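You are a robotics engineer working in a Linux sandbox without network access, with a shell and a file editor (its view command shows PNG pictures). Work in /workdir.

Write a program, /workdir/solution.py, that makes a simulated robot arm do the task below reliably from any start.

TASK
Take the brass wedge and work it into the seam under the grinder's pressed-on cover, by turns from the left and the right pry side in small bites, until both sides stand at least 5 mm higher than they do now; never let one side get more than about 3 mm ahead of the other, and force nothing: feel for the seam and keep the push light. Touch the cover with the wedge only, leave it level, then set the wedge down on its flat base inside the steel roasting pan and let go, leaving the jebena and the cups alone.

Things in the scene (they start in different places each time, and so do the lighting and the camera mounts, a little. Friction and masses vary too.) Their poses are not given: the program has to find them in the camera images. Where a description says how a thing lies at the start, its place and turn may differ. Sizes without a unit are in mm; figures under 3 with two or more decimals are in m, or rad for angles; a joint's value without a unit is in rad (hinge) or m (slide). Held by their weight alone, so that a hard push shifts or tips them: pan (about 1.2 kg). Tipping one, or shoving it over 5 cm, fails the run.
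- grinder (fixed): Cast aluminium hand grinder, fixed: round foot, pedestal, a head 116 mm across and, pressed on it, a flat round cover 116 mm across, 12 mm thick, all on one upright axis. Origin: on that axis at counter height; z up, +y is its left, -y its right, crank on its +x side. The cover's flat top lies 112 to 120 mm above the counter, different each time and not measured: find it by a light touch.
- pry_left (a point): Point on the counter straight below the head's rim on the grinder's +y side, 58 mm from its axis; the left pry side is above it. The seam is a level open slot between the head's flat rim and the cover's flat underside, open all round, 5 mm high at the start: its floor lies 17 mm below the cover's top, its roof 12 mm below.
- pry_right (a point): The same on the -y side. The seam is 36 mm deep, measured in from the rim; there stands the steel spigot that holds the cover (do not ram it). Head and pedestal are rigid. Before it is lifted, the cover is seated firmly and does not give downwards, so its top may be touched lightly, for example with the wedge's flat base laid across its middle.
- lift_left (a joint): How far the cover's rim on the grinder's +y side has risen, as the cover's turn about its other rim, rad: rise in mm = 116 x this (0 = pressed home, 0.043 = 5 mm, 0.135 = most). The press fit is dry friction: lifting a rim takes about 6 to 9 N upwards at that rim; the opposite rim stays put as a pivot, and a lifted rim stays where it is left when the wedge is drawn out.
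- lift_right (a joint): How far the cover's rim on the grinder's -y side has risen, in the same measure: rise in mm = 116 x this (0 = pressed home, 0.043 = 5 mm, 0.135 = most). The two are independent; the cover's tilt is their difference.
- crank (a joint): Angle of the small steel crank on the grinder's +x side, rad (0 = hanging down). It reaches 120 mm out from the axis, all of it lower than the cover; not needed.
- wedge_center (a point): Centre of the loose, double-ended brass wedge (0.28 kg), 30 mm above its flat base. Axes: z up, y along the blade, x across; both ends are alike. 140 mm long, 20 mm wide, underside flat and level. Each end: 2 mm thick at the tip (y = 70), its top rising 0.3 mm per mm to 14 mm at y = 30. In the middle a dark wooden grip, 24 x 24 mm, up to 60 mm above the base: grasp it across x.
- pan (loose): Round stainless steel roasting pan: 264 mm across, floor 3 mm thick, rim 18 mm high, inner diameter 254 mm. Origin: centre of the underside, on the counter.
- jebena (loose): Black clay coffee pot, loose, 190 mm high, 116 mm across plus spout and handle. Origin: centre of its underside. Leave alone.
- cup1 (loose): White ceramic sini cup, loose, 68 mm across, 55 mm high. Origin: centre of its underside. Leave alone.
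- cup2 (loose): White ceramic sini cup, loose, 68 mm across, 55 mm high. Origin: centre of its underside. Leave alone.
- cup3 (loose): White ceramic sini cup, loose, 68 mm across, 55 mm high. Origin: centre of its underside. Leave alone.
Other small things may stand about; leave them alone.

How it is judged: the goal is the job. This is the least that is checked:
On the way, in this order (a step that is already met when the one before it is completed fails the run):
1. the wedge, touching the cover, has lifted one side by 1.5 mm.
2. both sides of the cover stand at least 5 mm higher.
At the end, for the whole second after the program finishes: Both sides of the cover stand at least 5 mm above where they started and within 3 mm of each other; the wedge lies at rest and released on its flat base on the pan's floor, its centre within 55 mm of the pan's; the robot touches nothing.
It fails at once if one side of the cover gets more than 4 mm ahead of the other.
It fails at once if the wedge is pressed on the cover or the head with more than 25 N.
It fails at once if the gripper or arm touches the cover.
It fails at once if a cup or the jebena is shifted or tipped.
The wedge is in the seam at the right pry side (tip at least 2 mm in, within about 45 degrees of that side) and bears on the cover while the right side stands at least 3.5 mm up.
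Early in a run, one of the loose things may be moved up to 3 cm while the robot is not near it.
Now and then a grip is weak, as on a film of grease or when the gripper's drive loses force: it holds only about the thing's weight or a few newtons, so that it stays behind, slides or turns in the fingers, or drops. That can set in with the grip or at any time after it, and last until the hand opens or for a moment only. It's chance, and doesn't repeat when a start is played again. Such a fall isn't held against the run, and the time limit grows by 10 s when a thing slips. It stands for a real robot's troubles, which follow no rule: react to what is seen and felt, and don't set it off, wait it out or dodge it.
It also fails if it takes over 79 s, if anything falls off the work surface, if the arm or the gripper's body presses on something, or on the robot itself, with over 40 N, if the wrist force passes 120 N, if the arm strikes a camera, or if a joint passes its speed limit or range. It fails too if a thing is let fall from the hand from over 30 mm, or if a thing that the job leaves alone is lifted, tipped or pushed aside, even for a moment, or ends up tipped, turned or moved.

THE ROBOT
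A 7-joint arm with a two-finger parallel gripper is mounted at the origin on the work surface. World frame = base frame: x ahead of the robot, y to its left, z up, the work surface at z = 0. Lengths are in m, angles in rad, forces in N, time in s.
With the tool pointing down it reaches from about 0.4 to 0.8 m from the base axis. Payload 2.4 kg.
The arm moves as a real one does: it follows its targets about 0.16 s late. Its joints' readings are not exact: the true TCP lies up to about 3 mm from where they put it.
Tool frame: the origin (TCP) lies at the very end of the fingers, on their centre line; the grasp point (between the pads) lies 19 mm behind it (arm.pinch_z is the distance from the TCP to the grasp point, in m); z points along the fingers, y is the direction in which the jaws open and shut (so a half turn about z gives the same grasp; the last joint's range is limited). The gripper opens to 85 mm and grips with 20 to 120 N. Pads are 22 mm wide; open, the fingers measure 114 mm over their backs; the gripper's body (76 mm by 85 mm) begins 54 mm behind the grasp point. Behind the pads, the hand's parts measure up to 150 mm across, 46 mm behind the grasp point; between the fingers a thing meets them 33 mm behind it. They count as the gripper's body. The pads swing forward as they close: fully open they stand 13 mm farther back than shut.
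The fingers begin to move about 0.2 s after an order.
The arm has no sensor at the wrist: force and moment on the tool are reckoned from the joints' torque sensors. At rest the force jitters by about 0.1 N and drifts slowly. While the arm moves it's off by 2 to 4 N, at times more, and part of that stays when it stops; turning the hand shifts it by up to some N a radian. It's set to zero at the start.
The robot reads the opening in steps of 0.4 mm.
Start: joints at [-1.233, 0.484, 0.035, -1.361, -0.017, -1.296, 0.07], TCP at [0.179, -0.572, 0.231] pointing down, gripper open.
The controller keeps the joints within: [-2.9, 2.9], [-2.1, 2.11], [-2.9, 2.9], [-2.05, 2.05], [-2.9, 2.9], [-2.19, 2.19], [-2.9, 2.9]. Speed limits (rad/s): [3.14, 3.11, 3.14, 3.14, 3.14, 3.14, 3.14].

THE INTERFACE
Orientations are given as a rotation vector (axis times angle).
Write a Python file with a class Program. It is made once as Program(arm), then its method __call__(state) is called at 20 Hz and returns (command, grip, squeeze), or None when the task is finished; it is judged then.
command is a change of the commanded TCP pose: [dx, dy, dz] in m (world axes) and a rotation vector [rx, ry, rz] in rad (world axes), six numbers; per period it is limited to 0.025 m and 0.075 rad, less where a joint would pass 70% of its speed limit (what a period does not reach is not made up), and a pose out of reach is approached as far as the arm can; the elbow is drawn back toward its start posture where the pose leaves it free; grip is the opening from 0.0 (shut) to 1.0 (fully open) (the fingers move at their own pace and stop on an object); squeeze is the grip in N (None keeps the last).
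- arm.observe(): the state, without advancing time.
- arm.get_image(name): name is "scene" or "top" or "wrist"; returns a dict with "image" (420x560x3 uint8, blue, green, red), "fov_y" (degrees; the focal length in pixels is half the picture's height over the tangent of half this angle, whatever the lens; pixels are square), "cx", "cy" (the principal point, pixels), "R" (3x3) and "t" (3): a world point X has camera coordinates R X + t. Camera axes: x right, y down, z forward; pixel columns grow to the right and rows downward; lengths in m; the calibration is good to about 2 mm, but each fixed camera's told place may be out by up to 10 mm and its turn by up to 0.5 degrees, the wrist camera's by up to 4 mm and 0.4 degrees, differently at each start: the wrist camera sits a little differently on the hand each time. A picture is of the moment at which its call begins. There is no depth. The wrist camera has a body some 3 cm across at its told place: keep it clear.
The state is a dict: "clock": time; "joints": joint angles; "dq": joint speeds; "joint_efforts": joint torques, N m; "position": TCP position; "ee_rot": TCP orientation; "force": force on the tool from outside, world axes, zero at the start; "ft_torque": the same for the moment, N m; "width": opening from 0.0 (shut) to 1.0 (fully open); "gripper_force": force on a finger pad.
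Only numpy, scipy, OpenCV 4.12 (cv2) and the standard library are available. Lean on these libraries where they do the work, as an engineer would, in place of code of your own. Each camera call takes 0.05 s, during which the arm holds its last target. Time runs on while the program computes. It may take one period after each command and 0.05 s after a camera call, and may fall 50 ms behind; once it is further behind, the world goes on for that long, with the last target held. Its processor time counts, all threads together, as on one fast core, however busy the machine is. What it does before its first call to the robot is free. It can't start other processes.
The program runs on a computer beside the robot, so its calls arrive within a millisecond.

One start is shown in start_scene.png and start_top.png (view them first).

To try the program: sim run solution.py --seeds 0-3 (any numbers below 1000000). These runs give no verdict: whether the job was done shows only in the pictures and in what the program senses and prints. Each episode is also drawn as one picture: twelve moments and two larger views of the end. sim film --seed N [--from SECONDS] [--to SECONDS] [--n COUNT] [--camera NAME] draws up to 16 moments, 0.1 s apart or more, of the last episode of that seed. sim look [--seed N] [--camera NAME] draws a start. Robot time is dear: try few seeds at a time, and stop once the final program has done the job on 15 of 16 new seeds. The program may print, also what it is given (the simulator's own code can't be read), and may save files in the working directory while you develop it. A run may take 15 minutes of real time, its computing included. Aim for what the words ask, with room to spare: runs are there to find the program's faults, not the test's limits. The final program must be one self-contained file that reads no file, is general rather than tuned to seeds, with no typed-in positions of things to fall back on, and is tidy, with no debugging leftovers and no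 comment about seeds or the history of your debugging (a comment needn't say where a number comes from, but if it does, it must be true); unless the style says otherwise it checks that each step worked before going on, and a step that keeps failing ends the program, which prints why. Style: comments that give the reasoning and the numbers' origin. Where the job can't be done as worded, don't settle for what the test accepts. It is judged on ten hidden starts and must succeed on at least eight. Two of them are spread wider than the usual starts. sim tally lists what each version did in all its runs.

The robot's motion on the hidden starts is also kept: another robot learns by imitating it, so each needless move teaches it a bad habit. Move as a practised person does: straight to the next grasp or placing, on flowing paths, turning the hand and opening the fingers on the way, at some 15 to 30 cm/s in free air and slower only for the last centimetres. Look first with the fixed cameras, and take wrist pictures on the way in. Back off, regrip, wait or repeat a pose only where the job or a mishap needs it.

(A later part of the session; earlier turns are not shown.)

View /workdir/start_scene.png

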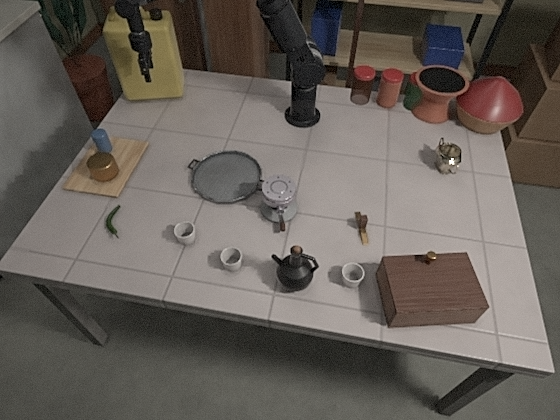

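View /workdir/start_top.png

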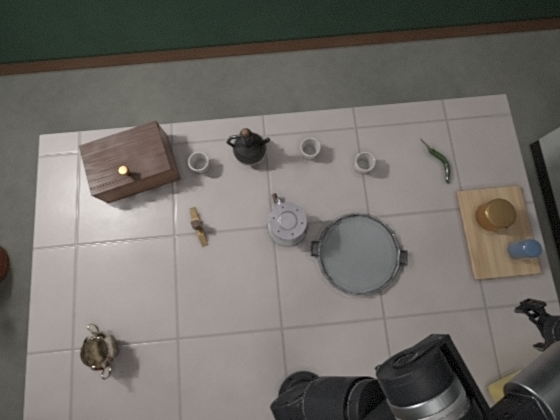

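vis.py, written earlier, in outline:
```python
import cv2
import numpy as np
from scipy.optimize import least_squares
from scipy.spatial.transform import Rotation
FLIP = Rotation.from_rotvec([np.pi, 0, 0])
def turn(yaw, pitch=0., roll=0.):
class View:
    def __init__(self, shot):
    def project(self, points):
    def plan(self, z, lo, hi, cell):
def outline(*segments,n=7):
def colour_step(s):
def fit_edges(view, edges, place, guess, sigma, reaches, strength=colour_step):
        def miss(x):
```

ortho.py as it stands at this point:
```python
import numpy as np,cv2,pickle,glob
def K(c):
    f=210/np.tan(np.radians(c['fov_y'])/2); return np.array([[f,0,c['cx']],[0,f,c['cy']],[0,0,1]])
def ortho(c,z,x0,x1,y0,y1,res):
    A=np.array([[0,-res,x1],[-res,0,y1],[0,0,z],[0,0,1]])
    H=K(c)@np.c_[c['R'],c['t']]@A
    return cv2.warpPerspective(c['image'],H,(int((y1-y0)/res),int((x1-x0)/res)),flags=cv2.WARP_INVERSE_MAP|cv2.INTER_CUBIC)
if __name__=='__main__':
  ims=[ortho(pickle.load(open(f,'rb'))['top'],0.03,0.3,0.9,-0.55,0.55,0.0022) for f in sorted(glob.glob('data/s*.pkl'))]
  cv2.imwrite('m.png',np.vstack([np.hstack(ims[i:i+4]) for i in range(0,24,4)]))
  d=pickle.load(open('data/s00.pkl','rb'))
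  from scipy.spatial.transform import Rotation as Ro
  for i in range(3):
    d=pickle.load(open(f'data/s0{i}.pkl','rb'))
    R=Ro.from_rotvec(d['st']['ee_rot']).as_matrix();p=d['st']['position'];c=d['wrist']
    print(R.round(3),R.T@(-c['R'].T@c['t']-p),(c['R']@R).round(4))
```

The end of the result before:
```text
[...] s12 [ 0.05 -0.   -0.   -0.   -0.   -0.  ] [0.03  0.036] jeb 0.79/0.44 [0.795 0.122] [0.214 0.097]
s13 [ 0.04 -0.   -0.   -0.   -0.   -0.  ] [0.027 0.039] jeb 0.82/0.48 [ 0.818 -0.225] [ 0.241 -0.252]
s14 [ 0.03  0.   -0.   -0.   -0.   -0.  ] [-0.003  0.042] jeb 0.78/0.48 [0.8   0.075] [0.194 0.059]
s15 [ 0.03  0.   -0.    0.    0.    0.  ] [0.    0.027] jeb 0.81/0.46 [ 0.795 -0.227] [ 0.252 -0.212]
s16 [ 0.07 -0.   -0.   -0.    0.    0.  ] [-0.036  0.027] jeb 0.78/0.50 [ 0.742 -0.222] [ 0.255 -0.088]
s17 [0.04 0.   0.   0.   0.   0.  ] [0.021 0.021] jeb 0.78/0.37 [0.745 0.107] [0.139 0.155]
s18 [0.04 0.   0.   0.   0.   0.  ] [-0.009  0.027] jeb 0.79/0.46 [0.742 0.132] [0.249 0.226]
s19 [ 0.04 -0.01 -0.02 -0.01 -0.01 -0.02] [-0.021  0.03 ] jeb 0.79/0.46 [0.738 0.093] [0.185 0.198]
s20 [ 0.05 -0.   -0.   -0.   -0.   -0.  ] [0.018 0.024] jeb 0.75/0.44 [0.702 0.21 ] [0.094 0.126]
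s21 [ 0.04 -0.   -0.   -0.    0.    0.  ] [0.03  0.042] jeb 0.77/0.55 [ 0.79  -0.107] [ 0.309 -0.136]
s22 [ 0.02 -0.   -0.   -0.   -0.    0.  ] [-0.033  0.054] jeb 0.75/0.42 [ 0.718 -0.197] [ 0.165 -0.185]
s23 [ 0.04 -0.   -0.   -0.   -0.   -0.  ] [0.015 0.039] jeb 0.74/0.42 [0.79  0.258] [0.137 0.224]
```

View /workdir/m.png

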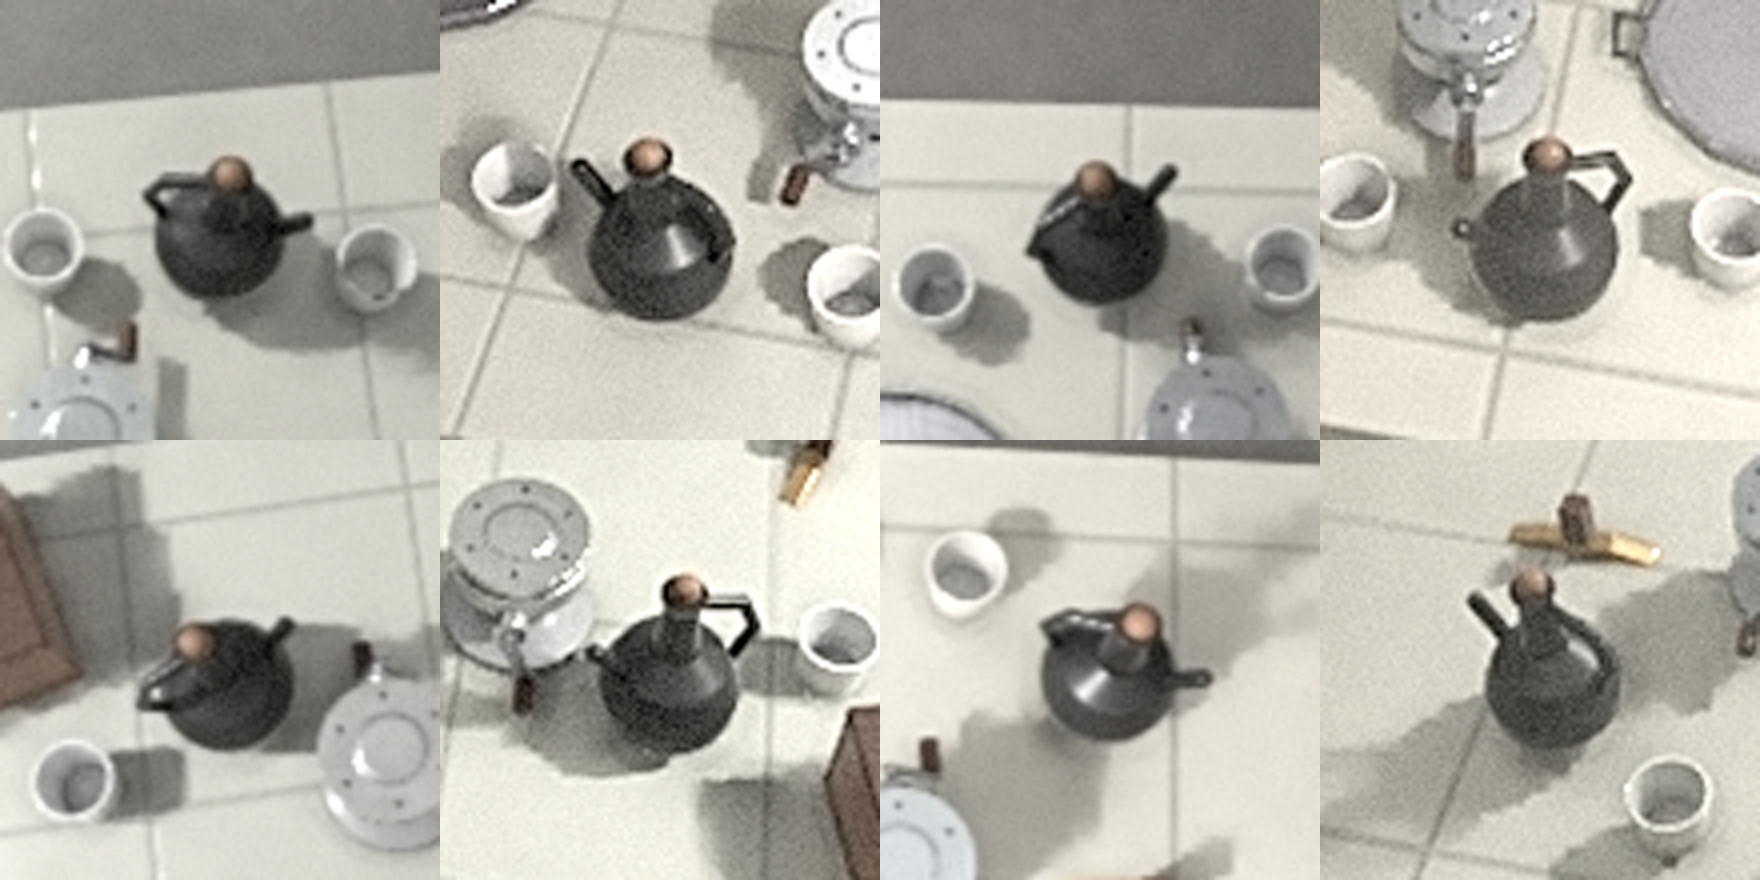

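```bash
cd /workdir; cat > t3.py <<'E'
from vis import *
import pickle,glob
np.set_printoptions(suppress=True,linewidth=200,precision=2)
def hand(c,st):
    v=View(c);R=(Rotation.from_rotvec(st['ee_rot'])*FLIP).as_matrix()
    v.t=v.t+v.R@st['position'];v.R=v.R@R;return v
def dark_to_light(s):
    g=s.mean(2)
    return (g[:,2:]-g[:,:-2])/(g.mean(1)[:,None]+15)*(g[:,2:]/g.max(1)[:,None])
x,y,z=10,42.5,17
P=outline(((-x,-y,z),(x,-y,z)),((x,-y,z),(x,-y-7,z)),((x,y+7,z),(x,y,z)),((x,y,z),(-x,y,z)))
X=[]
for f in sorted(glob.glob('data/s*.pkl')):
    d=pickle.load(open(f,'rb'));v=hand(d['wrist'],d['st'])
    m,ok,r=fit_edges(v,(P[0],-P[1]),lambda m,P:P+m,np.zeros(3),np.full(3,.004),(22,8,3),dark_to_light)
    print(f,m*1e3,ok.mean().round(2),np.abs(r).mean().round(2));X.append(m)
print(np.mean(X,0)*1e3,np.std(X,0)*1e3)
E
python3 t3.py; sed -i 's/(P\[0\],-P\[1\])/P/' t3.py; python3 t3.py
```

```text
data/s00.pkl [-3.12 -0.59 -0.71] 1.0 0.27
data/s01.pkl [-2.54  3.25 -1.34] 1.0 0.17
data/s02.pkl [-4.06 -0.01 -2.55] 1.0 0.36
data/s03.pkl [-0.68  0.49 -0.35] 1.0 0.16
data/s04.pkl [-0.4   0.55 -5.19] 1.0 0.25
data/s05.pkl [ 1.76 -0.43 -3.96] 1.0 0.29
data/s06.pkl [-1.03 -0.59  0.82] 0.86 0.51
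data/s07.pkl [-1.16  1.69 -1.17] 1.0 0.2
data/s08.pkl [-2.    1.94 -1.34] 1.0 0.35
data/s09.pkl [-0.95 -1.04 -1.13] 1.0 0.17
data/s10.pkl [-3.44  3.12 -3.84] 1.0 0.23
data/s11.pkl [-4.26 -0.62 -3.29] 1.0 0.25
data/s12.pkl [0.42 0.91 0.37] 1.0 0.1
data/s13.pkl [-1.07 -1.44 -0.52] 1.0 0.24
data/s14.pkl [-2.68 -0.3  -1.29] 1.0 0.15
data/s15.pkl [-0.27  4.22  0.4 ] 1.0 0.08
data/s16.pkl [-3.07  1.22  0.02] 1.0 0.22
data/s17.pkl [1.4  1.22 0.18] 1.0 0.42
data/s18.pkl [-3.16  0.    0.73] 1.0 0.31
data/s19.pkl [-1.96  2.65 -2.05] 1.0 0.37
data/s20.pkl [-0.78  0.44 -0.54] 1.0 0.16
data/s21.pkl [ 0.27  0.43 -1.28] 1.0 0.15
data/s22.pkl [-2.56  0.06 -3.38] 1.0 0.16
data/s23.pkl [-1.77  0.19  1.12] 1.0 0.32
[-1.55  0.72 -1.26] [1.59 1.42 1.65]
data/s00.pkl [-0.55 -4.   14.24] 0.18 2.54
data/s01.pkl [ 0.   -1.94  7.95] 0.14 1.73
data/s02.pkl [ 3.32 -2.64 13.31] 0.29 2.28
data/s03.pkl [-0.47 -4.33 13.72] 0.18 2.37
data/s04.pkl [-0.38 -3.49 13.63] 0.14 2.17
data/s05.pkl [ 5.32 -7.43  4.67] 0.29 2.42
data/s06.pkl [-0.   -4.34  4.01] 0.14 2.88
data/s07.pkl [-1.11 -3.   12.3 ] 0.18 2.08
data/s08.pkl [ 2.04  0.07 19.98] 0.11 1.79
data/s09.pkl [ 1.7  -3.47 16.05] 0.14 2.29
data/s10.pkl [-1.49  0.45 13.75] 0.21 1.78
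data/s11.pkl [ 2.7  -5.57 -1.55] 0.21 2.81
data/s12.pkl [ 0.04 -4.31 13.42] 0.18 1.92
data/s13.pkl [-0.13 -3.14 18.06] 0.11 2.25
data/s14.pkl [-0.48 -2.39 16.65] 0.18 2.3
data/s15.pkl [ 0.01 -4.07  2.76] 0.14 2.18
data/s16.pkl [-0.   -6.56  0.27] 0.07 1.99
data/s17.pkl [-0.5  -5.86  1.13] 0.21 1.86
data/s18.pkl [-1.87 -3.92 16.12] 0.14 2.17
data/s19.pkl [-0.59 -5.36 -0.14] 0.21 1.52
data/s20.pkl [-0.76 -3.99 12.92] 0.11 2.05
data/s21.pkl [-0.19 -1.81 16.18] 0.18 2.55
data/s22.pkl [ 2.56 -2.68 17.89] 0.29 2.02
data/s23.pkl [ 1.18 -3.02 18.3 ] 0.11 2.83
[ 0.43 -3.62 11.07] [1.66 1.8  6.62]
```

```bash
cd /workdir; cat > solution.py <<'E'
"""Pry the grinder's cover up with the brass wedge, then lay the wedge in the pan.

The fixed cameras find the things to a centimetre or two, and wrist pictures taken on the way
in refine that. A light touch on the cover gives the height of the seam. With its base on the
seam's floor the wedge lifts 0.3 mm per mm of depth, so each bite is metered by depth, and its
result is measured from the cover's six screws while the hand crosses to the other side.

Hand frame: origin at the TCP, z up along the fingers, x toward the wrist camera.
Wedge frame: origin at the middle of the base, z up, x along the blade.
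A pose is (x, y, z, yaw, pitch, roll). Sizes not given in the task are marked as measured.
"""
import cv2
import numpy as np
from scipy.optimize import least_squares
from scipy.spatial.transform import Rotation

cv2.setNumThreads(1)  # all threads count as one core's time, so more of them gain nothing

MM = 1e-3
PERIOD = 0.05
UP = np.array([0.0, 0.0, 1.0])
FLIP = Rotation.from_rotvec([np.pi, 0, 0])  # hand frame <-> tool frame

# Grinder, wedge and pan, from the task.
COVER_RADIUS = 58 * MM
COVER_TOP = 116 * MM  # middle of the given 112 to 120 mm
SEAM_FLOOR = 17 * MM  # below the cover's top
TIP = 70 * MM  # from the wedge's middle
SLOPE = 0.3
FIRST_BEARING = 10 * MM  # depth at which the 2 mm tip has grown to fill the 5 mm seam
MAX_DEPTH = 34 * MM  # 2 mm short of the spigot
PAN_FLOOR = 3 * MM
# Measured in the pictures: six dark screws, one toward the crank, around a groove.
SCREW_CIRCLE = 44 * MM
GROOVE = 26 * MM

# Bites. A lead of 2.2 mm and a goal of 6 mm keep about 1 mm from the task's 3 mm and 5 mm.
LEAD = 2.2 * MM
GOAL = 6.0 * MM
ENOUGH = 5.4 * MM  # the screws read to a few tenths of a mm
GIVE = 0.6 * MM  # measured: the contacts yield this much before the cover moves
STANDOFF = 12 * MM  # tip outside the rim while the wedge goes up or down
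HOP = 12 * MM  # base above the cover while it crosses

# Hand.
GRASP_HEIGHT = 18 * MM  # TCP above the base: the 37 mm pads then cover the wooden grip
SQUEEZE = 100.0  # firm, as prying twists the grip with about 0.5 N m
AJAR = 0.7  # 60 mm: room around the 24 mm grip, and quick to close
SPEED = 0.3
TURN_RATE = 1.1


class Failed(Exception):
    """A step keeps failing; the text says which."""


class Slipped(Exception):
    """The wedge has moved in the fingers or left them."""


def turn(yaw, pitch=0.0, roll=0.0):
    return Rotation.from_euler("ZYX", [yaw, pitch, roll]).as_matrix()


def heading(angle):
    return np.stack([np.cos(angle), np.sin(angle)], axis=-1)


def pose_of(xy, z, yaw):
    return np.r_[xy, z, yaw, 0.0, 0.0]


def placed(pose, points):
    return points @ turn(*pose[3:]).T + pose[:3]


# ---------------------------------------------------------------- seeing

class View:
    """A picture with its pinhole camera."""

    def __init__(self, shot):
        self.image = shot["image"]
        focal = self.image.shape[0] / 2 / np.tan(np.radians(shot["fov_y"]) / 2)
        self.K = np.array([[focal, 0, shot["cx"]], [0, focal, shot["cy"]], [0, 0, 1]])
        self.R, self.t = np.array(shot["R"]), np.array(shot["t"])

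    def project(self, points):
        p = (points @ self.R.T + self.t) @ self.K.T
        return p[..., :2] / p[..., 2:]

    def plan(self, z, centre, reach, cell):
        """The level plane at height z as a map: columns along x, rows along y."""
        n = np.round(np.broadcast_to(reach, 2) / cell).astype(int)
        corner = centre - n * cell
        cells = np.array([[cell, 0, corner[0]], [0, cell, corner[1]], [0, 0, z], [0, 0, 1]])
        return cv2.warpPerspective(self.image, self.K @ np.c_[self.R, self.t] @ cells,
                                   tuple(2 * n + 1), borderMode=cv2.BORDER_REPLICATE,
                                   flags=cv2.WARP_INVERSE_MAP | cv2.INTER_LINEAR)


def grey(image):
    return cv2.cvtColor(image, cv2.COLOR_BGR2GRAY).astype(np.float32)


def log_grey(image):
    """Steps in the logarithm do not depend on how bright the light is."""
    return np.log(grey(image) + 8)


class Pattern:
    """What a thing looks like from above: shape(x, y) drawn in the picture that cue() makes."""

    def __init__(self, shape, cue, size, cell, z, yaws=(0.0,)):
        self.cue, self.size, self.cell, self.z, self.yaws = cue, size, cell, z, np.array(yaws)
        n = int(round(size / cell))
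        y, x = np.mgrid[-n:n + 1, -n:n + 1] * cell
        drawn = [shape(c * x + s * y, c * y - s * x) for c, s in heading(self.yaws)]
        drawn = [cv2.GaussianBlur(d.astype(np.float32), (0, 0), 0.6) for d in drawn]
        self.templates = [(d - d.mean()) / np.linalg.norm(d - d.mean()) for d in drawn]

    def scores(self, view, centre, reach, z):
        """Normalised correlation for every yaw and place; blank areas score nothing."""
        cue = self.cue(view.plan(z, centre, reach + self.size, self.cell))
        n = len(self.templates[0])
        inner = (slice(n // 2, -(n // 2)),) * 2
        variance = (cv2.blur(cue * cue, (n, n)) - cv2.blur(cue, (n, n)) ** 2)[inner]
        return (np.array([cv2.matchTemplate(cue, t, cv2.TM_CCORR) for t in self.templates])
                / (n * np.sqrt(np.maximum(variance, 0) + 0.03 ** 2)))

    def find(self, views, centre, reach, z=None):
        """Score, place in each view and yaw of the best match on which all views agree."""
        scores = [self.scores(v, centre, reach, self.z if z is None else z) for v in views]
        best = [s.max(axis=0) for s in scores]
        # Each fixed camera may be out by 10 mm and 0.5 degrees: some 18 mm on the counter.
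        slack = int(18 * MM / self.cell)
        joint = sum(cv2.dilate(b, np.ones((2 * slack + 1,) * 2)) for b in best) / len(views)
        _, score, _, peak = cv2.minMaxLoc(cv2.GaussianBlur(joint, (0, 0), 1))
        near = cv2.circle(np.zeros(joint.shape, np.uint8), peak, 2 * slack, 1, -1)
        peaks = [cv2.minMaxLoc(b, near)[3] for b in best]
        places = centre + (np.array(peaks) - np.array(joint.shape[::-1]) // 2) * self.cell
        by_yaw = sum(s[:, row, col] for s, (col, row) in zip(scores, peaks))
        return score, places, self.yaws[by_yaw.argmax()]


def brass_cue(image):
    """Yellowness beyond the counter's own tint; it survives both shade and glare."""
    b, g, r = cv2.split(image.astype(np.float32))
    yellow = (np.minimum(r, g) - b) / (g + b + 20)
    return np.clip((yellow - np.median(yellow)) / 0.15, 0, 1)


def dark_detail_cue(image):
    return np.minimum(cv2.morphologyEx(log_grey(image), cv2.MORPH_BLACKHAT, np.ones((7, 7))) / 0.2, 1)


def dot_cue(image):
    """How much darker a point is than all of a ring of 5 cells around it: screws, not edges."""
    level = cv2.GaussianBlur(log_grey(image), (0, 0), 1)
    ring = cv2.circle(np.zeros((11, 11), np.uint8), (5, 5), 5, 1)
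    return np.clip((cv2.erode(level, ring) - level) / 0.3, 0, 1)


def edge_cue(image):
    return np.minimum(cv2.morphologyEx(log_grey(image), cv2.MORPH_GRADIENT, np.ones((3, 3))) / 0.4, 1)


def black_cue(image):
    level = image.max(axis=2).astype(np.float32)
    return np.clip((0.8 - level / np.median(level)) / 0.4, 0, 1)


def blade_shape(x, y):
    """The blade counts less in the middle, where the grip hides it."""
    return (abs(x) < TIP) * (abs(y) < 10.5 * MM) * np.where(abs(x) < 22 * MM, 0.4, 1)


def screws_shape(x, y):
    return sum(np.exp(-((x - a) ** 2 + (y - b) ** 2) / (3 * MM) ** 2)
               for a, b in SCREW_CIRCLE * heading(np.arange(6) * np.pi / 3))


def ring_shape(x, y, radius, width):
    return np.exp(-((np.hypot(x, y) - radius) / width) ** 2)


def cover_shape(x, y):
    return screws_shape(x, y) + 0.5 * ring_shape(x, y, GROOVE, 3 * MM)


SIXTH_TURN = np.radians(np.arange(-30, 30, 6))
WEDGE = Pattern(blade_shape, brass_cue, 84 * MM, 4 * MM, 8 * MM, np.radians(np.arange(-90, 90, 10)))
COVER = Pattern(cover_shape, dark_detail_cue, 52 * MM, 2 * MM, COVER_TOP, SIXTH_TURN)
SCREWS = Pattern(screws_shape, dot_cue, 50 * MM, 1.25 * MM, COVER_TOP, SIXTH_TURN)
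PAN = Pattern(lambda x, y: ring_shape(x, y, 130 * MM, 7 * MM), edge_cue, 152 * MM, 4 * MM, 15 * MM)
JEBENA = Pattern(lambda x, y: np.hypot(x, y) < 58 * MM, black_cue, 85 * MM, 5 * MM, 60 * MM)


def crank_yaw(views, centres, yaw):
    """The screws repeat every 60 degrees; the crank's red-brown knob tells which one is +x."""
    # Measured: the knob is 107 mm out and swings 45 mm to either side, 15 to 60 mm up.
    side, z = np.mgrid[-45:46:3, 15:61:3].reshape(2, -1) * MM
    redness = []
    for view in views:
        _, g, r = cv2.split(cv2.GaussianBlur(view.image.astype(np.float32), (0, 0), 1))
        red = (r - g) / (r + g + 20)
        redness.append(red - np.median(red[::4, ::4]))

    def knob(a):
        points = np.c_[np.full_like(z, 107 * MM), side, z]
        pixels = [v.project(placed(pose_of(c, 0, a), points)) for v, c in zip(views, centres)]
        seen = [cv2.remap(red, uv[None].astype(np.float32), None, cv2.INTER_LINEAR)
                for red, uv in zip(redness, pixels)]
        return np.min(seen, axis=0).max() - 0.015 * abs(a)  # in doubt it faces away from the robot

    return max(yaw + np.radians([-60, 0, 60]), key=knob)


def outline(*segments):
    """Seven points on each segment (given in mm), with the segment's direction."""
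    a, b = np.moveaxis(np.array(segments) * MM, 1, 0)
    share = np.linspace(0.15, 0.85, 7)[:, None]
    along = (b - a) / np.linalg.norm(b - a, axis=1, keepdims=True)
    return (a[:, None] + share * (b - a)[:, None]).reshape(-1, 3), np.repeat(along, 7, axis=0)


def colour_step(profiles):
    """Edge strength, with hue weighted above brightness so that shadows count little."""
    b, g, r = np.moveaxis(profiles[:, 2:] - profiles[:, :-2], 2, 0)
    level = profiles.mean(axis=(1, 2))[:, None] + 15
    return np.sqrt((0.13 * (r + g + b)) ** 2 + (1.5 * (g - b)) ** 2 + (1.5 * (r - g)) ** 2) / level


def dark_to_light(profiles):
    """Edge strength of a dark thing's silhouette against the light counter."""
    level = profiles.mean(axis=2)
    rise = (level[:, 2:] - level[:, :-2]) / (level.mean(axis=1, keepdims=True) + 15)
    return rise * level[:, 2:] / level.max(axis=1, keepdims=True)


def find_edges(view, edges, pose, reach, strength=colour_step):
    """Search across the model's edges: pixels, normals, offsets in pixels, and which were found."""
    points, along = edges
    pixels = view.project(placed(pose, points))
    tangent = view.project(placed(pose, points + MM * along)) - pixels
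    normals = tangent[:, ::-1] * [-1, 1] / np.linalg.norm(tangent, axis=1, keepdims=True)
    k = np.arange(-reach - 2, reach + 3)
    probes = (pixels[:, None] + k[:, None] * normals[:, None]).astype(np.float32)
    image = cv2.GaussianBlur(view.image, (0, 0), 0.8).astype(np.float32)
    step = strength(cv2.remap(image, probes, None, cv2.INTER_LINEAR, borderMode=cv2.BORDER_REPLICATE))
    peak = (step * np.exp(-0.5 * (k[1:-1] / reach) ** 2))[:, 1:-1].argmax(axis=1) + 1
    a, b, c = (step[np.arange(len(peak)), peak + i] for i in (-1, 0, 1))
    offsets = k[peak + 1] + np.clip(0.5 * (c - a) / np.maximum(2 * b - a - c, 1e-6), -1, 1)
    return pixels, normals, offsets, b > 0.07


def fit_edges(view, edges, guess, spread, reaches=(14, 6, 3), strength=colour_step):
    """The pose near guess (spread 0: held fixed) that fits, and the share of edge points on it."""
    free = np.diag(spread)[np.array(spread) > 0]
    x = np.zeros(len(free))
    for reach in reaches:
        pixels, normals, offsets, found = find_edges(view, edges, guess + x @ free, reach, strength)

        def miss(x):
            moved = view.project(placed(guess + x @ free, edges[0])) - pixels
            return ((moved * normals).sum(axis=1) - offsets)[found]

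        x = least_squares(lambda x: np.r_[miss(x), x], x, loss="cauchy",
                          f_scale=max(reach / 4, 0.8), max_nfev=5).x
    return guess + x @ free, np.sum(abs(miss(x)) < 1.5) / len(found)


# The tips of the wide-open pads in the hand frame: measured, as the mean over 24 camera mounts.
PAD_EDGES = outline(((8.5, -42.5, 15.7), (-11, -42.5, 15.7)), ((8.5, -49.5, 15.7), (8.5, -42.5, 15.7)),
                    ((8.5, 42.5, 15.7), (8.5, 49.5, 15.7)), ((-11, 42.5, 15.7), (8.5, 42.5, 15.7)))
# What the wrist camera sees of the held wedge. Measured: the grip's rounded edges show 1 mm inside.
NEAR_TIP, FAR_TIP = 0, 1
HELD_EDGES = outline(((70, -10, 2), (70, 10, 2)), ((-70, -8, 2), (-70, 8, 2)),
                     ((11.1, -10, 14), (11.1, 10, 14)), ((-10.9, -10, 60), (-10.9, 10, 60)),
                     ((70, -10, 2), (30, -10, 14)), ((70, 10, 2), (30, 10, 14)),
                     ((30, -10, 14), (12, -10, 14)), ((30, 10, 14), (12, 10, 14)))


def prism(profile, half_width):
    """Edges and face planes of a convex (x, z) profile, listed anticlockwise, drawn out along y."""
    corners = np.array(profile, float)
    ends = np.roll(corners, -1, axis=0)
    out = (ends - corners)[:, ::-1] * [1, -1] / np.linalg.norm(ends - corners, axis=1, keepdims=True)
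    planes = [(nx, 0, nz, (nx * x + nz * z) * MM) for (nx, nz), (x, z) in zip(out, corners)]
    planes += [(0, side, 0, half_width * MM) for side in (-1, 1)]
    segments = [((x, -half_width, z), (x, half_width, z)) for x, z in corners]
    segments += [((a[0], y, a[1]), (b[0], y, b[1])) for a, b in zip(corners, ends)
                 for y in (-half_width, half_width)]
    return outline(*segments), np.array(planes)


WEDGE_PARTS = (prism([(70, 0), (70, 2), (30, 14), (-30, 14), (-70, 2), (-70, 0)], 10),
               prism([(11.3, 14), (11.3, 60), (-11.3, 60), (-11.3, 14)], 11.6))


def wedge_outline(view, pose):
    """The silhouettes of blade and grip from this camera, less what each hides of the other."""
    eye = turn(*pose[3:]).T @ (-view.R.T @ view.t - pose[:3])
    kept = []
    for ((points, along), planes), (_, other) in zip(WEDGE_PARTS, WEDGE_PARTS[::-1]):
        on_face = abs(points @ planes[:, :3].T - planes[:, 3]) < 1e-6
        facing = planes[:, :3] @ eye > planes[:, 3]
        rays = (eye - points) / np.linalg.norm(eye - points, axis=1, keepdims=True)
        sight = points[:, None] + rays[:, None] * np.arange(1, 120, 2)[:, None] * MM
        hidden = (sight @ other[:, :3].T < other[:, 3]).all(axis=2).any(axis=1)
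        kept.append(np.c_[points, along][((on_face & facing).sum(axis=1) == 1) & ~hidden])
    return np.hsplit(np.vstack(kept), 2)


def fit_wedge(view, guess, spread):
    return fit_edges(view, wedge_outline(view, guess), guess, spread)


def screw_points(pose):
    return placed(pose, np.c_[SCREW_CIRCLE * heading(np.arange(6) * np.pi / 3), np.zeros(6)])


def screw_pixel(view, point):
    """The centre of the dark screw head (5.7 mm across, measured) near point, or None."""
    cell, n = 0.4 * MM, 15
    radius = np.hypot(*np.mgrid[-n:n + 1, -n:n + 1]) * cell
    centre = point[:2]
    for window in (5.8 * MM, 4.2 * MM, 4.2 * MM):
        patch = grey(view.plan(point[2], centre, n * cell, cell))
        around = patch[(radius > 3.7 * MM) & (radius < 4.7 * MM)]
        light, dark = np.median(around), np.percentile(patch[radius < 4 * MM], 10)
        if dark > 0.85 * light:
            return None
        weight = np.clip(((light - patch) / (light - dark) - 0.35) / 0.4, 0, 1) * (radius < window)
        m = cv2.moments(weight.astype(np.float32))
        centre = centre + cell * (np.array([m["m10"], m["m01"]]) / m["m00"] - n)
    pixel = view.project(np.r_[centre, point[2]])
    whole = around.min() > dark + 0.3 * (light - dark) and 2.4 * MM < cell * np.sqrt(m["m00"] / np.pi) < 3.4 * MM
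    inside = np.all((pixel > 12) & (pixel < np.array(view.image.shape[1::-1]) - 12))
    return pixel if whole and inside else None


def fit_cover(view, guess, roll_spread):
    """The pose of the cover's top from three or more of its screws, or None."""
    pixels = [screw_pixel(view, p) for p in screw_points(guess)]
    seen = [k for k, p in enumerate(pixels) if p is not None]
    if len(seen) < 3:
        return None
    target = np.array([pixels[k] for k in seen])
    # The spreads are in units of a screw's error of about 0.1 px; the cover only tilts sideways.
    free = np.diag([5 * MM, 5 * MM, 5 * MM, 0.1, 0.004, roll_spread])
    fit = least_squares(lambda x: np.r_[(view.project(screw_points(guess + x @ free)[seen])
                                         - target).ravel() / 0.1, x], np.zeros(6), method="lm")
    return (guess + fit.x @ free, seen) if abs(fit.fun[:-6]).max() < 6 else None


# ---------------------------------------------------------------- moving

class Path:
    """The hand's reference pose as a sum of smooth strokes, which may overlap and so flow."""

    def __init__(self, pose):
        self.base, self.strokes, self.now = pose, [], 0.0

    @property
    def goal(self):
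        return self.base + sum(stroke[0] for stroke in self.strokes)

    @property
    def end(self):
        return max([self.now] + [start + cruise + ramp for _, _, start, cruise, ramp in self.strokes])

    def at(self, t):
        t = np.asarray(t, float)[..., None]
        pose = self.base + 0 * t
        for delta, bow, start, cruise, ramp in self.strokes:
            share = (self._run(t - start, ramp) - self._run(t - start - cruise, ramp)) / cruise
            pose = pose + share * delta + 4 * share * (1 - share) * bow
        return pose

    @staticmethod
    def _run(t, ramp):
        """Distance covered at a speed that rises as a smoothstep from 0 to 1 within ramp."""
        u = np.clip(t / ramp, 0, 1)
        return ramp * (u ** 3 - u ** 4 / 2) + np.maximum(t - ramp, 0)

    def advance(self, dt):
        self.now += dt
        done = [s for s in self.strokes if sum(s[2:]) <= self.now]
        self.strokes = [s for s in self.strokes if sum(s[2:]) > self.now]
        self.base = self.base + sum(s[0] for s in done)

    def halt(self):
        self.base, self.strokes = self.at(self.now), []

    def shift(self, step):
        self.base = self.base + np.r_[step, 0, 0, 0]

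    def to(self, goal, speed=SPEED, clear=None):
        """Add a stroke to goal, begun as early as clear(poses) allows; return when it ends."""
        delta = goal - self.goal
        length = np.linalg.norm(delta[:3])
        ramp = np.clip(1.5 * np.sqrt(length), 0.25, 0.6)  # peaks near 0.7 m/s^2
        cruise = max(length / speed, np.linalg.norm(delta[3:]) / TURN_RATE, ramp)
        # The arm cannot point down within 0.4 m of its base, so a long stroke bows around that.
        middle = goal[:2] - delta[:2] / 2
        lack = max(0.0, 0.48 / np.linalg.norm(middle) - 1) if length > 0.4 else 0.0
        bow = np.r_[lack * middle, 0, 0, 0, 0]
        earlier = self.strokes
        for start in np.arange(self.now, self.end + PERIOD, PERIOD):
            self.strokes = earlier + [(delta, bow, start, cruise, ramp)]
            if clear is None or clear(self.at(np.arange(start, self.end, PERIOD / 2))).all():
                break
        return start + cruise + ramp

    def to_height(self, z, speed=SPEED, clear=None):
        return self.to(np.r_[self.goal[:2], z, self.goal[3:]], speed, clear)


def hand_pose(state):
    return np.r_[state["position"], (Rotation.from_rotvec(state["ee_rot"]) * FLIP).as_euler("ZYX")]


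def facing(yaw, xy, wish):
    """Of the two hand yaws along a line, the one nearer wish that the last joint can reach."""
    bearing = np.arctan2(xy[1], xy[0])
    # The joint stops at 2.9 rad from the arm's own heading; the rest is left for corrections.
    options = [a for a in yaw + np.pi * np.arange(-3, 4) if abs(a - bearing) < 2.5]
    return min(options, key=lambda a: abs(a - wish))


class Program:
    def __init__(self, arm):
        self.arm = arm
        self.steps = None
        self.grip = 1.0
        self.held = None  # the wedge's pose in the hand frame while it is carried
        self.floor = None  # height of the seam's floor once the cover has been touched
        self.lift = {1: 0.0, -1: 0.0}  # by side: +1 is the grinder's left
        self.give = {1: GIVE, -1: GIVE}
        self.unchecked = None  # the side whose last bite has not been measured yet
        self.bites = 0

    def __call__(self, state):
        self.state = state
        if self.steps is None:
            self.sent = hand_pose(state)
            self.path = Path(self.sent.copy())
            self.clock = state["clock"]
            self.steps = self.job()
        try:
            next(self.steps)
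        except StopIteration:
            return None
        except Failed as why:
            print("Stopped:", why)
            return None
        # The path makes up the period that a picture takes, so that the hand keeps its pace.
        clock = self.arm.observe()["clock"]
        self.path.advance(np.clip(clock - self.clock, PERIOD, 2 * PERIOD))
        self.clock = clock
        return self.step_toward(self.path.at(self.path.now)), self.grip, SQUEEZE

    def step_toward(self, pose):
        """The controller drops what exceeds its limits, so stay inside them and keep count."""
        step = pose - self.sent
        travel, swing = np.linalg.norm(step[:3]), np.linalg.norm(step[3:])
        # 70% of a joint's speed limit is 0.11 rad a period; turning and travel share the last joint.
        step /= max(1.0, travel / 0.023, swing / 0.07, (swing + travel / 0.45) / 0.1)
        before, self.sent = self.sent, self.sent + step
        spin = Rotation.from_matrix(turn(*self.sent[3:]) @ turn(*before[3:]).T)
        return np.r_[step[:3], spin.as_rotvec()]

    def tick(self):
        yield
        if self.held is not None and self.state["width"] * 85 < 18:  # the grip is 24 mm
            raise Slipped("it has left the fingers")

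    def until(self, t):
        while self.path.now < t - 1e-6:
            yield from self.tick()

    def pause(self, seconds):
        yield from self.until(self.path.now + seconds)

    def arrive(self, tolerance=2 * MM):
        """Finish the path and let the lagging arm catch up."""
        yield from self.until(self.path.end)
        for _ in range(3):
            for _ in range(10):
                if np.linalg.norm(self.state["position"] - self.path.goal[:3]) < tolerance:
                    return
                yield from self.tick()
            # The controller has cut a step short: take up the count from where the arm is.
            goal = self.path.goal
            self.sent[:3] = self.path.base[:3] = self.state["position"]
            yield from self.until(self.path.to(goal))
        raise Failed("the arm does not reach its target")

    def feel_down(self, lowest, speed):
        """Creep down until something carries the wedge; return the TCP's height then, or None."""
        forces = []
        while self.path.goal[2] > lowest:
            self.path.shift(-speed * PERIOD * UP)
            yield from self.tick()
            forces.append(self.state["force"][2])
            # The estimate wanders by 1 to 2 N in motion, but slowly; contact comes as a step.
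            if len(forces) > 4 and forces[-1] - np.median(forces[-9:-2]) > 3.0:
                self.path.halt()
                self.path.base[2] = self.state["position"][2]  # take back what the lag has in store
                return self.state["position"][2]
        return None

    # ------------------------------------------------------------ looking

    def fixed_views(self):
        return [View(self.arm.get_image(name)) for name in ("top", "scene")]

    def wrist_view(self):
        view = View(self.arm.get_image("wrist"))
        view.t = view.t + self.mount_error
        return view

    def from_hand(self, view):
        """The same picture, with the camera given in the hand frame."""
        local = View.__new__(View)
        local.image, local.K, local.R, local.t = view.image, view.K, *self.mount
        return local

    def survey(self):
        """Find everything with the fixed cameras, searching all the counter within reach."""
        views = self.fixed_views()

        def find(name, pattern, centre, reach, least):
            score, places, yaw = pattern.find(views, np.array(centre), np.array(reach))
            if score < least:
                raise Failed(f"the fixed cameras do not show the {name}")
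            return places, yaw

        places, yaw = find("grinder", COVER, (0.56, 0), (0.22, 0.32), 0.3)
        self.cover = pose_of(places.mean(axis=0), COVER_TOP, crank_yaw(views, places, yaw))
        self.cover_as_surveyed = self.cover[:2].copy()
        places, yaw = find("wedge", WEDGE, (0.5, 0), (0.3, 0.6), 0.5)
        self.wedge = pose_of(places.mean(axis=0), 0, yaw)
        self.pan = find("pan", PAN, (0.5, 0), (0.3, 0.6), 0.35)[0].mean(axis=0)
        self.jebena = find("jebena", JEBENA, (0.72, 0), (0.24, 0.5), 0.5)[0].mean(axis=0)

        # The wrist camera sits up to 4 mm off its told place; the open pads show by how much.
        hand, view = hand_pose(self.state), View(self.arm.get_image("wrist"))
        self.mount = view.R @ turn(*hand[3:]), view.t + view.R @ hand[:3]
        shift, share = fit_edges(self.from_hand(view), PAD_EDGES, np.zeros(6), [4 * MM] * 3 + [0] * 3,
                                 (22, 8, 3), dark_to_light)
        self.mount_error = self.mount[0] @ shift[:3] if share > 0.7 else np.zeros(3)
        self.mount = self.mount[0], self.mount[1] + self.mount_error

        # Pry along the grinder's y, unless the jebena asks for a small swing of that line. Its
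        # handle reaches 85 mm (measured), the fingers 35 mm, and it may yet be moved by 30 mm.
        def crowding(swing):
            along = heading(self.cover[3] + swing + np.pi / 2)
            offset = self.jebena - self.cover[:2]
            gap = np.linalg.norm(offset - np.clip(offset @ along, -0.19, 0.19) * along)
            return max(0.0, 0.155 - gap) + 0.001 * abs(swing)

        self.swing = min(np.radians(np.arange(-25, 26, 5)), key=crowding)
        # Four bites begun on the pan's side end with a crossing toward the pan, which checks the last.
        self.side = 1 if (self.pan - self.cover[:2]) @ self.outward(1) > 0 else -1

    def outward(self, side):
        return side * heading(self.cover[3] + self.swing + np.pi / 2)

    def look_at_wedge(self):
        """Refine the lying wedge's pose from a wrist picture; say whether it was seen."""
        view = self.wrist_view()
        score, places, yaw = WEDGE.find([view], self.wedge[:2], 64 * MM, self.wedge[2] + WEDGE.z)
        pose, share = fit_wedge(view, pose_of(places[0], self.wedge[2], yaw),
                                [10 * MM, 10 * MM, 4 * MM, 0.1, 0, 0])
        if score > 0.5 and share > 0.6:
            self.wedge = pose_of(pose[:2], self.wedge[2], pose[3])
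            return True
        return False

    def edge_offsets(self, view):
        """How far, in pixels, both tips and the grip's foot and top lie from where they should."""
        _, _, offsets, found = find_edges(self.from_hand(view), HELD_EDGES, self.held, 6)
        return np.median(np.where(found, offsets, 99).reshape(-1, 7), axis=1)[:4]

    def check_grip(self, view, hidden=None):
        """Any slide or turn between the pads moves two or more of the wedge's cross edges."""
        moved = abs(self.edge_offsets(view) - self.held_offsets)
        if hidden is not None:
            moved[hidden] = 0
        # A pixel is 0.3 to 0.4 mm. Measured: under the prying load the pads flex by up to 2 px.
        if np.sum(moved > (1.8 if hidden is None else 3.5)) >= 2:
            raise Slipped("it has moved in the fingers")

    def look_at_cover(self, search=False):
        """Place the unlifted cover from a wrist picture; say whether it was seen."""
        view = self.wrist_view()
        self.check_grip(view)
        guess = self.cover
        if search:
            _, places, yaw = SCREWS.find([view], guess[:2], 30 * MM)
            guess = pose_of(places[0], COVER_TOP, guess[3] + (yaw - guess[3] + np.pi / 6) % (np.pi / 3) - np.pi / 6)
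        fit = fit_cover(view, guess, 0.004)
        if fit is not None:
            self.cover = fit[0]
        return fit is not None

    def measure_lifts(self):
        """Read both rims' rise from the screws, and learn from it how deep the next bite must go."""
        view = self.wrist_view()
        self.check_grip(view)
        left, right = self.lift[1], self.lift[-1]
        fit = fit_cover(view, self.cover + [0, 0, (left + right) / 2, 0, 0, (left - right) / (2 * COVER_RADIUS)], 0.02)
        if fit is None:
            return False
        rise, tilt = (fit[0] - self.cover)[[2, 5]]
        seen = {side: rise + side * tilt * COVER_RADIUS for side in (1, -1)}
        side, self.unchecked = self.unchecked, None
        self.give[side] += 0.7 * (self.lift[side] - seen[side])
        self.lift[side] = seen[side]
        self.note("lifts", seen, fit[1])
        return True

    def note(self, *what):
        pass

    # ------------------------------------------------------------ the job

    def job(self):
        self.survey()
        for _ in range(4):
            try:
                yield from self.pick_up()
                if self.floor is None:
                    yield from self.touch_cover()
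                yield from self.pry()
                yield from self.lay_in_pan()
                print("Done: the cover is up by %.1f mm on the left and %.1f mm on the right."
                      % (self.lift[1] / MM, self.lift[-1] / MM))
                return
            except Slipped as why:
                print(f"The wedge slipped at {self.state['clock']:.1f} s: {why}.")
                raise Failed("slip")
        raise Failed("the wedge keeps slipping")

    def pick_up(self):
        path = self.path

        def aim(z):
            return pose_of(self.wedge[:2], z, facing(self.wedge[3], self.wedge[:2], path.goal[3]))

        def distance(poses):
            return np.linalg.norm(poses[..., :2] - self.wedge[:2], axis=-1)

        # Come in on a 45 degree slope, which stays above the grinder and the jebena.
        look_height = self.wedge[2] + 0.11
        self.grip = AJAR
        path.to(aim(path.goal[2]))
        path.to_height(look_height, 0.15, lambda poses: poses[:, 2] >= look_height + distance(poses) - 0.02)
        while distance(path.at(path.now)) > 0.04 or path.end > path.now + 1.0:
            yield from self.tick()
        if self.look_at_wedge():
            path.to(aim(look_height))
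        # Look again from close by: until then the wedge may still be moved.
        yield from self.until(path.end - 0.15)
        for _ in range(3):
            if self.look_at_wedge():
                break
            yield from self.pause(0.2)
        else:
            raise Failed("the wrist camera does not show the wedge")
        path.to(aim(look_height))
        grasp = aim(self.wedge[2] + GRASP_HEIGHT)
        path.to(grasp, 0.15, lambda poses: (poses[:, 2] > self.wedge[2] + 0.07)
                | ((distance(poses) < 4 * MM) & (abs(poses[:, 3] - grasp[3]) < 0.1)))
        yield from self.arrive()

        self.grip = 0.0
        closing = path.now
        while self.state["gripper_force"] < 15 and path.now < closing + 1.2:
            yield from self.tick()
        yield from self.pause(0.1)
        view = self.wrist_view()
        guess = pose_of((0, 0), -GRASP_HEIGHT, 0)
        self.held, share = fit_edges(self.from_hand(view), HELD_EDGES, guess, [4 * MM, 2 * MM, 3 * MM, 0.03, 0, 0])
        self.held_offsets = self.edge_offsets(view)
        self.note("held", self.held, share, self.held_offsets, self.state["position"])
        self.rest = self.wedge.copy()
        if share < 0.6 or abs(self.state["width"] * 85 - 24) > 3:
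            raise Slipped("the fingers have not closed squarely on the grip")

    def hand_for(self, xy, z, yaw):
        """The hand's pose that puts the middle of the wedge's base at xy and z."""
        return pose_of(xy - turn(yaw)[:2, :2] @ self.held[:2], z - self.held[2], yaw)

    def clear(self, poses):
        """Whether the carried wedge is clear of the grinder, and of the cups when it is low."""
        along = heading(poses[:, 3])
        offset = self.cover[:2] - poses[:, :2] - self.held[0] * along
        reach = np.clip((offset * along).sum(axis=1), -TIP, TIP)[:, None]
        gap = np.linalg.norm(offset - reach * along, axis=1) - COVER_RADIUS
        base = poses[:, 2] + self.held[2]
        # The blade's half width only matters when it passes the rim side on.
        margin = np.where(abs(reach[:, 0]) < TIP, 20 * MM, 6 * MM)
        return (base > self.top() + 6 * MM) | (gap > margin)

    def top(self):
        if self.floor is None:
            return COVER_TOP + 8 * MM  # its greatest height, and the arm's own error
        return self.floor + SEAM_FLOOR + max(self.lift.values())

    def line_yaw(self):
        along = self.cover[3] + self.swing + np.pi / 2
        return facing(along, self.cover[:2], self.path.goal[3])

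    def carry(self, xy, yaw, height):
        """Rise to height, then travel to xy as soon as the wedge clears what stands around."""
        path = self.path
        origin = path.goal[:2]

        def clear(poses):
            above_cups = poses[:, 2] + self.held[2] > 70 * MM
            return self.clear(poses) & (above_cups | (np.linalg.norm(poses[:, :2] - origin, axis=1) < 10 * MM))

        path.to_height(height - self.held[2], clear=self.clear)
        return path.to(self.hand_for(xy, height, yaw), clear=clear)

    def touch_cover(self):
        """Lay the base lightly across the cover's middle: the seam's floor is 17 mm below."""
        path = self.path
        end = self.carry(self.cover[:2], self.line_yaw(), self.top() + HOP)
        yield from self.pause(0.5)
        self.check_grip(self.wrist_view())
        yield from self.until(end - 0.15)
        for _ in range(4):
            if self.look_at_cover(search=True):
                break
            yield from self.pause(0.15)
        else:
            raise Failed("the wrist camera does not show the cover's screws")
        self.note("cover", self.cover)
        path.to(self.hand_for(self.cover[:2], self.cover[2] + 5 * MM, self.line_yaw()), 0.05)
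        yield from self.until(path.end - 0.1)
        self.look_at_cover()
        self.note("cover", self.cover)
        z = yield from self.feel_down(self.cover[2] - 5 * MM - self.held[2], 8 * MM)
        if z is None:
            raise Slipped("its base did not meet the cover")
        self.floor = z + self.held[2] - SEAM_FLOOR
        self.note("touch", z + self.held[2], z + self.held[2] - self.cover[2])

    def cross_to(self, xy, yaw):
        """Carry the wedge over the cover, reading the screws where the camera sees all six."""
        path = self.path
        end = self.carry(xy, yaw, self.top() + HOP)
        yield
        return end

    def watch_crossing(self, end):
        """Until the path's time end, measure the last bite as the camera passes over the cover."""
        while self.path.now < end:
            yield from self.tick()
            hand = hand_pose(self.state)
            ahead = (self.cover[:2] - hand[:2]) @ heading(hand[3])
            if self.unchecked is not None and 20 * MM < ahead < 62 * MM:
                self.measure_lifts()

    def pry(self):
        while min(self.lift.values()) < ENOUGH:
            if self.bites >= 9:
                raise Failed("the cover does not come up")
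            side = self.side
            out = self.outward(side)
            start = self.cover[:2] + (COVER_RADIUS + TIP + STANDOFF) * out
            end = self.carry(start, self.line_yaw(), self.top() + HOP)
            self.path.to_height(self.entry_height(side) - self.held[2], clear=self.clear)
            yield from self.watch_crossing(end)
            yield from self.bite(side, min(GOAL, self.lift[-side] + LEAD))
            self.side = -side

    def entry_height(self, side):
        """The base's height that puts the 2 mm tip a little below the middle of the seam."""
        return self.floor + min(1.3 * MM + self.lift[side] / 2, 2.5 * MM)

    def depth(self, position, side):
        middle = position[:2] + turn(self.path.goal[3])[:2, :2] @ self.held[:2]
        return COVER_RADIUS + TIP - (middle - self.cover[:2]) @ self.outward(side)

    def bite(self, side, target):
        """Slide the tip into the seam and on until this side stands at target; then draw it out."""
        path, inward = self.path, -np.r_[self.outward(side), 0]
        tip = NEAR_TIP if heading(path.goal[3]) @ inward[:2] > 0 else FAR_TIP
        goal = min(FIRST_BEARING + (target + self.give[side]) / SLOPE, MAX_DEPTH)
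        yield from self.until(path.end - 0.1)
        self.check_grip(self.wrist_view())
        entry, ride, trim = path.goal[2], self.floor + 0.6 * MM - self.held[2], 0.0
        bearing = FIRST_BEARING + self.lift[side] / SLOPE
        free, looked = [], path.now
        self.bites += 1
        while True:
            depth = self.depth(self.state["position"], side)
            if depth < -1 * MM or len(free) < 3:
                free.append(self.state["force"])
            force = self.state["force"] - np.median(free[-6:], axis=0)
            push = -force @ inward
            if depth > goal - 0.5 * MM:
                break
            if push > (5 if depth < 3 * MM else 17) or self.depth(path.goal, side) > depth + 9 * MM:
                self.note("blocked", depth, force)
                break
            # Keep the base on the floor without leaning on it: the hand carries 0 to 4 N of the load.
            trim = np.clip(trim + 0.015 * MM * (force[2] - np.clip(force[2], -4, 1)), -1.5 * MM, 1.5 * MM)
            z = np.interp(depth, [0, bearing - 5 * MM], [entry, ride]) + trim
            speed = np.clip(3.5 * (goal - depth), 4 * MM, 15 * MM)
            path.shift(speed * PERIOD * inward + (z - path.goal[2]) * UP)
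            yield from self.tick()
            if depth > bearing - 2 * MM and path.now > looked + 0.35:
                looked = path.now
                self.check_grip(self.wrist_view(), tip)
        self.lift[side] = max(self.lift[side], SLOPE * (depth + 0.5 * MM - FIRST_BEARING) - self.give[side])
        self.unchecked = side
        self.note("bite", side, target, depth, force, push, trim)
        back = self.depth(path.goal, side) + STANDOFF
        path.to(path.goal + np.r_[-back * inward + 1 * MM * UP, 0, 0, 0])

    def lay_in_pan(self):
        path = self.path
        end = self.carry(self.pan, facing(path.goal[3], self.pan, path.goal[3]), self.top() + HOP)
        path.to_height(PAN_FLOOR + 6 * MM - self.held[2], 0.2,
                       lambda poses: self.clear(poses) & ((poses[:, 2] + self.held[2] > 70 * MM) | (np.linalg.norm(poses[:, :2] - self.pan, axis=1) < 25 * MM)))
        yield from self.watch_crossing(end)
        yield from self.until(path.end - 0.1)
        z = yield from self.feel_down(PAN_FLOOR - 6 * MM - self.held[2], 12 * MM)
        self.note("pan", z + self.held[2])
        self.held, self.grip = None, AJAR
        while self.state["width"] < 0.45:
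            yield
        path.to_height(0.1)
        yield from self.arrive(10 * MM)
E
cat > hook.txt <<'E'

import pickle, os, time
_P = Program
class Spy:
    def __init__(s, arm, prog): s.arm, s.prog = arm, prog; s.pinch_z = arm.pinch_z
    def observe(s): return s.arm.observe()
    def get_image(s, n):
        st = s.arm.observe(); c = s.arm.get_image(n); c['st'] = st; c['name'] = n; c['tag'] = s.prog.where(); s.prog.pics.append(c); return c
class Program(_P):
    def __init__(s, arm):
        s.log, s.pics, s.notes = [], [], []
        super().__init__(Spy(arm, s)); np.set_printoptions(suppress=True, precision=2, linewidth=200)
    def where(s):
        g, names = s.steps, []
        while g is not None and hasattr(g, 'gi_code'):
            names.append(g.gi_code.co_name); g = g.gi_yieldfrom
        names = [n for n in names if n not in ('tick', 'until', 'pause', 'arrive')]
        return names[-1] if names else ''
    def note(s, *w):
        def f(x):
            if isinstance(x, dict): return {k: round(float(v) * 1e3, 2) for k, v in x.items()}
            if isinstance(x, np.ndarray): return x * (1e3 if x.size == 6 or abs(x).max() < 0.8 else 1)
            if isinstance(x, float): return round(x * (1e3 if abs(x) < 0.3 else 1), 2)
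            return x
        s.notes.append((s.state['clock'], w)); print('%.2f' % s.state['clock'], *map(f, w))
    def __call__(s, st):
        try: r = super().__call__(st)
        except Exception:
            import traceback; print(traceback.format_exc()); r = None
        s.log.append(dict(st, cmd=s.sent.copy(), tag=s.where()))
        if r is None:
            k = '%06d' % int(abs(s.pics[0]['t'][0] * 1e7 + s.pics[0]['t'][1] * 1e8) % 1e6)
            info = {a: b for a, b in vars(s).items() if a not in ('arm', 'steps', 'path', 'log', 'pics')}
            pickle.dump(dict(log=s.log, pics=s.pics, info=info), open(f'runs/{k}.pkl', 'wb')); print('KEY', k)
        return r
E
mkdir -p runs; cat > go.sh <<'E'
cd /workdir; cat solution.py hook.txt $2 > dev.py; sim run dev.py --seeds $1 > run.log; cat run.log; python3 - <<'P'
import re,os
t=open('run.log').read()
for s,k in re.findall(r'seed (\d+): (?:(?!\nseed ).)*?KEY (\d+)',t,re.S): os.rename(f'runs/{k}.pkl',f'runs/r{int(s)}.pkl')
P
E
cat > off.py <<'E'
import pickle,glob,time,numpy as np, solution as S
np.set_printoptions(suppress=True,precision=3,linewidth=200)
class A:
    def __init__(s,d): s.d=d
    def get_image(s,n): return s.d[n]
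for f in sorted(glob.glob('data/s*.pkl')):
    d=pickle.load(open(f,'rb'));p=S.Program(A(d));p.state=d['st'];t=time.time();p.survey()
    print(f[5:8],p.cover[:4],p.wedge[[0,1,3]],p.pan,p.jebena,round(np.degrees(p.swing)),p.side,p.mount_error*1e3,round(time.time()-t,2))
E
python3 off.py
```

```text
s00 [ 0.483 -0.107  0.116 -0.314] [ 0.534 -0.318  1.222] [0.544 0.248] [ 0.802 -0.083] 0 1 [ 0.59   1.729 -0.017] 0.19
s01 [0.601 0.054 0.116 0.314] [ 0.59   0.316 -0.349] [ 0.518 -0.356] [0.865 0.105] 0 -1 [-3.254  0.985  0.398] 0.15
s02 [ 0.561 -0.025  0.116 -0.209] [ 0.55  -0.328 -1.047] [0.436 0.204] [ 0.795 -0.075] 0 1 [0.012 2.034 2.026] 0.15
s03 [0.561 0.06  0.116 0.   ] [ 0.508 -0.232  1.047] [0.412 0.352] [ 0.728 -0.19 ] 0 1 [-0.494 -0.465 -1.115] 0.15
s04 [ 0.502 -0.08   0.116 -0.209] [ 0.562  0.256 -1.571] [ 0.534 -0.384] [ 0.762 -0.23 ] 0 -1 [-0.558 -2.27   3.358] 0.14
s05 [ 0.608  0.029  0.116 -0.105] [0.59  0.256 0.175] [ 0.452 -0.41 ] [ 0.787 -0.105] 0 -1 [ 0.426 -3.934  1.494] 0.15
s06 [ 0.509 -0.138  0.116 -0.105] [ 0.416  0.252 -0.175] [ 0.41  -0.342] [ 0.785 -0.208] 0 -1 [ 0.589  0.233 -2.134] 0.15
s07 [ 0.581 -0.056  0.116 -0.209] [ 0.48   0.386 -0.175] [ 0.504 -0.412] [ 0.795 -0.242] 0 -1 [-1.689 -0.271 -0.197] 0.15
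s08 [ 0.506 -0.009  0.116  0.209] [0.59  0.22  0.349] [ 0.492 -0.258] [ 0.765 -0.195] 0 -1 [-1.942  0.478  0.229] 0.16
s09 [ 0.609 -0.06   0.116  0.209] [ 0.554 -0.394  0.873] [0.534 0.352] [ 0.82  -0.092] 0 1 [ 1.036 -0.462 -0.299] 0.17
s10 [ 0.456 -0.089  0.116 -0.209] [ 0.436 -0.282  0.698] [0.524 0.29 ] [0.782 0.235] 0 1 [-3.128  1.051  3.063] 0.16
s11 [ 0.538 -0.043  0.116 -0.314] [ 0.45  -0.32   1.047] [0.376 0.388] [0.752 0.217] 0 1 [0.621 1.989 2.794] 0.17
s12 [ 0.565  0.071  0.116 -0.209] [ 0.436 -0.258  1.047] [0.484 0.306] [0.795 0.122] 0 1 [-0.906 -1.288 -2.168] 0.16
s13 [ 0.604  0.051  0.116 -0.105] [ 0.434 -0.284  0.   ] [0.432 0.326] [ 0.817 -0.225] 0 1 [ 1.44  -0.155 -0.854] 0.17
s14 [ 0.622 -0.023  0.116  0.209] [ 0.42  -0.354  0.   ] [0.542 0.244] [0.8   0.075] 0 1 [0.295 1.127 0.405] 0.18
s15 [ 0.621  0.052  0.116 -0.314] [ 0.486 -0.388 -0.175] [0.498 0.386] [ 0.795 -0.228] 0 1 [-4.22  -0.609 -1.964] 0.15
s16 [ 0.498 -0.108  0.116 -0.105] [ 0.404 -0.268 -0.698] [0.538 0.208] [ 0.74  -0.223] 0 1 [-1.22   1.911 -0.736] 0.17
s17 [ 0.591 -0.032  0.116 -0.105] [ 0.336 -0.354 -0.698] [0.482 0.346] [0.745 0.107] 10 1 [-1.223 -2.239 -2.291] 0.14
s18 [ 0.452 -0.037  0.116 -0.209] [0.498 0.38  0.   ] [ 0.352 -0.384] [0.742 0.133] 0 -1 [-0.001  2.216 -1.382] 0.15
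s19 [ 0.515 -0.063  0.116 -0.209] [ 0.57   0.32  -1.396] [ 0.422 -0.374] [0.74  0.092] 0 -1 [-2.643  0.207  0.879] 0.16
s20 [0.608 0.084 0.116 0.   ] [ 0.392  0.34  -0.349] [ 0.468 -0.264] [0.702 0.21 ] 25 -1 [-0.443 -0.43  -0.915] 0.16
s21 [ 0.516  0.09   0.116 -0.209] [ 0.604 -0.264 -1.222] [0.432 0.416] [ 0.792 -0.107] 0 1 [-0.433 -1.665 -0.55 ] 0.17
s22 [ 0.534 -0.031  0.116  0.105] [ 0.536 -0.238 -1.571] [0.516 0.328] [ 0.72  -0.198] 0 1 [-0.069  0.356  2.343] 0.16
s23 [ 0.609  0.067  0.116 -0.209] [ 0.394  0.402 -1.396] [ 0.454 -0.396] [0.79  0.258] 5 -1 [-0.192  1.031 -2.166] 0.17
```

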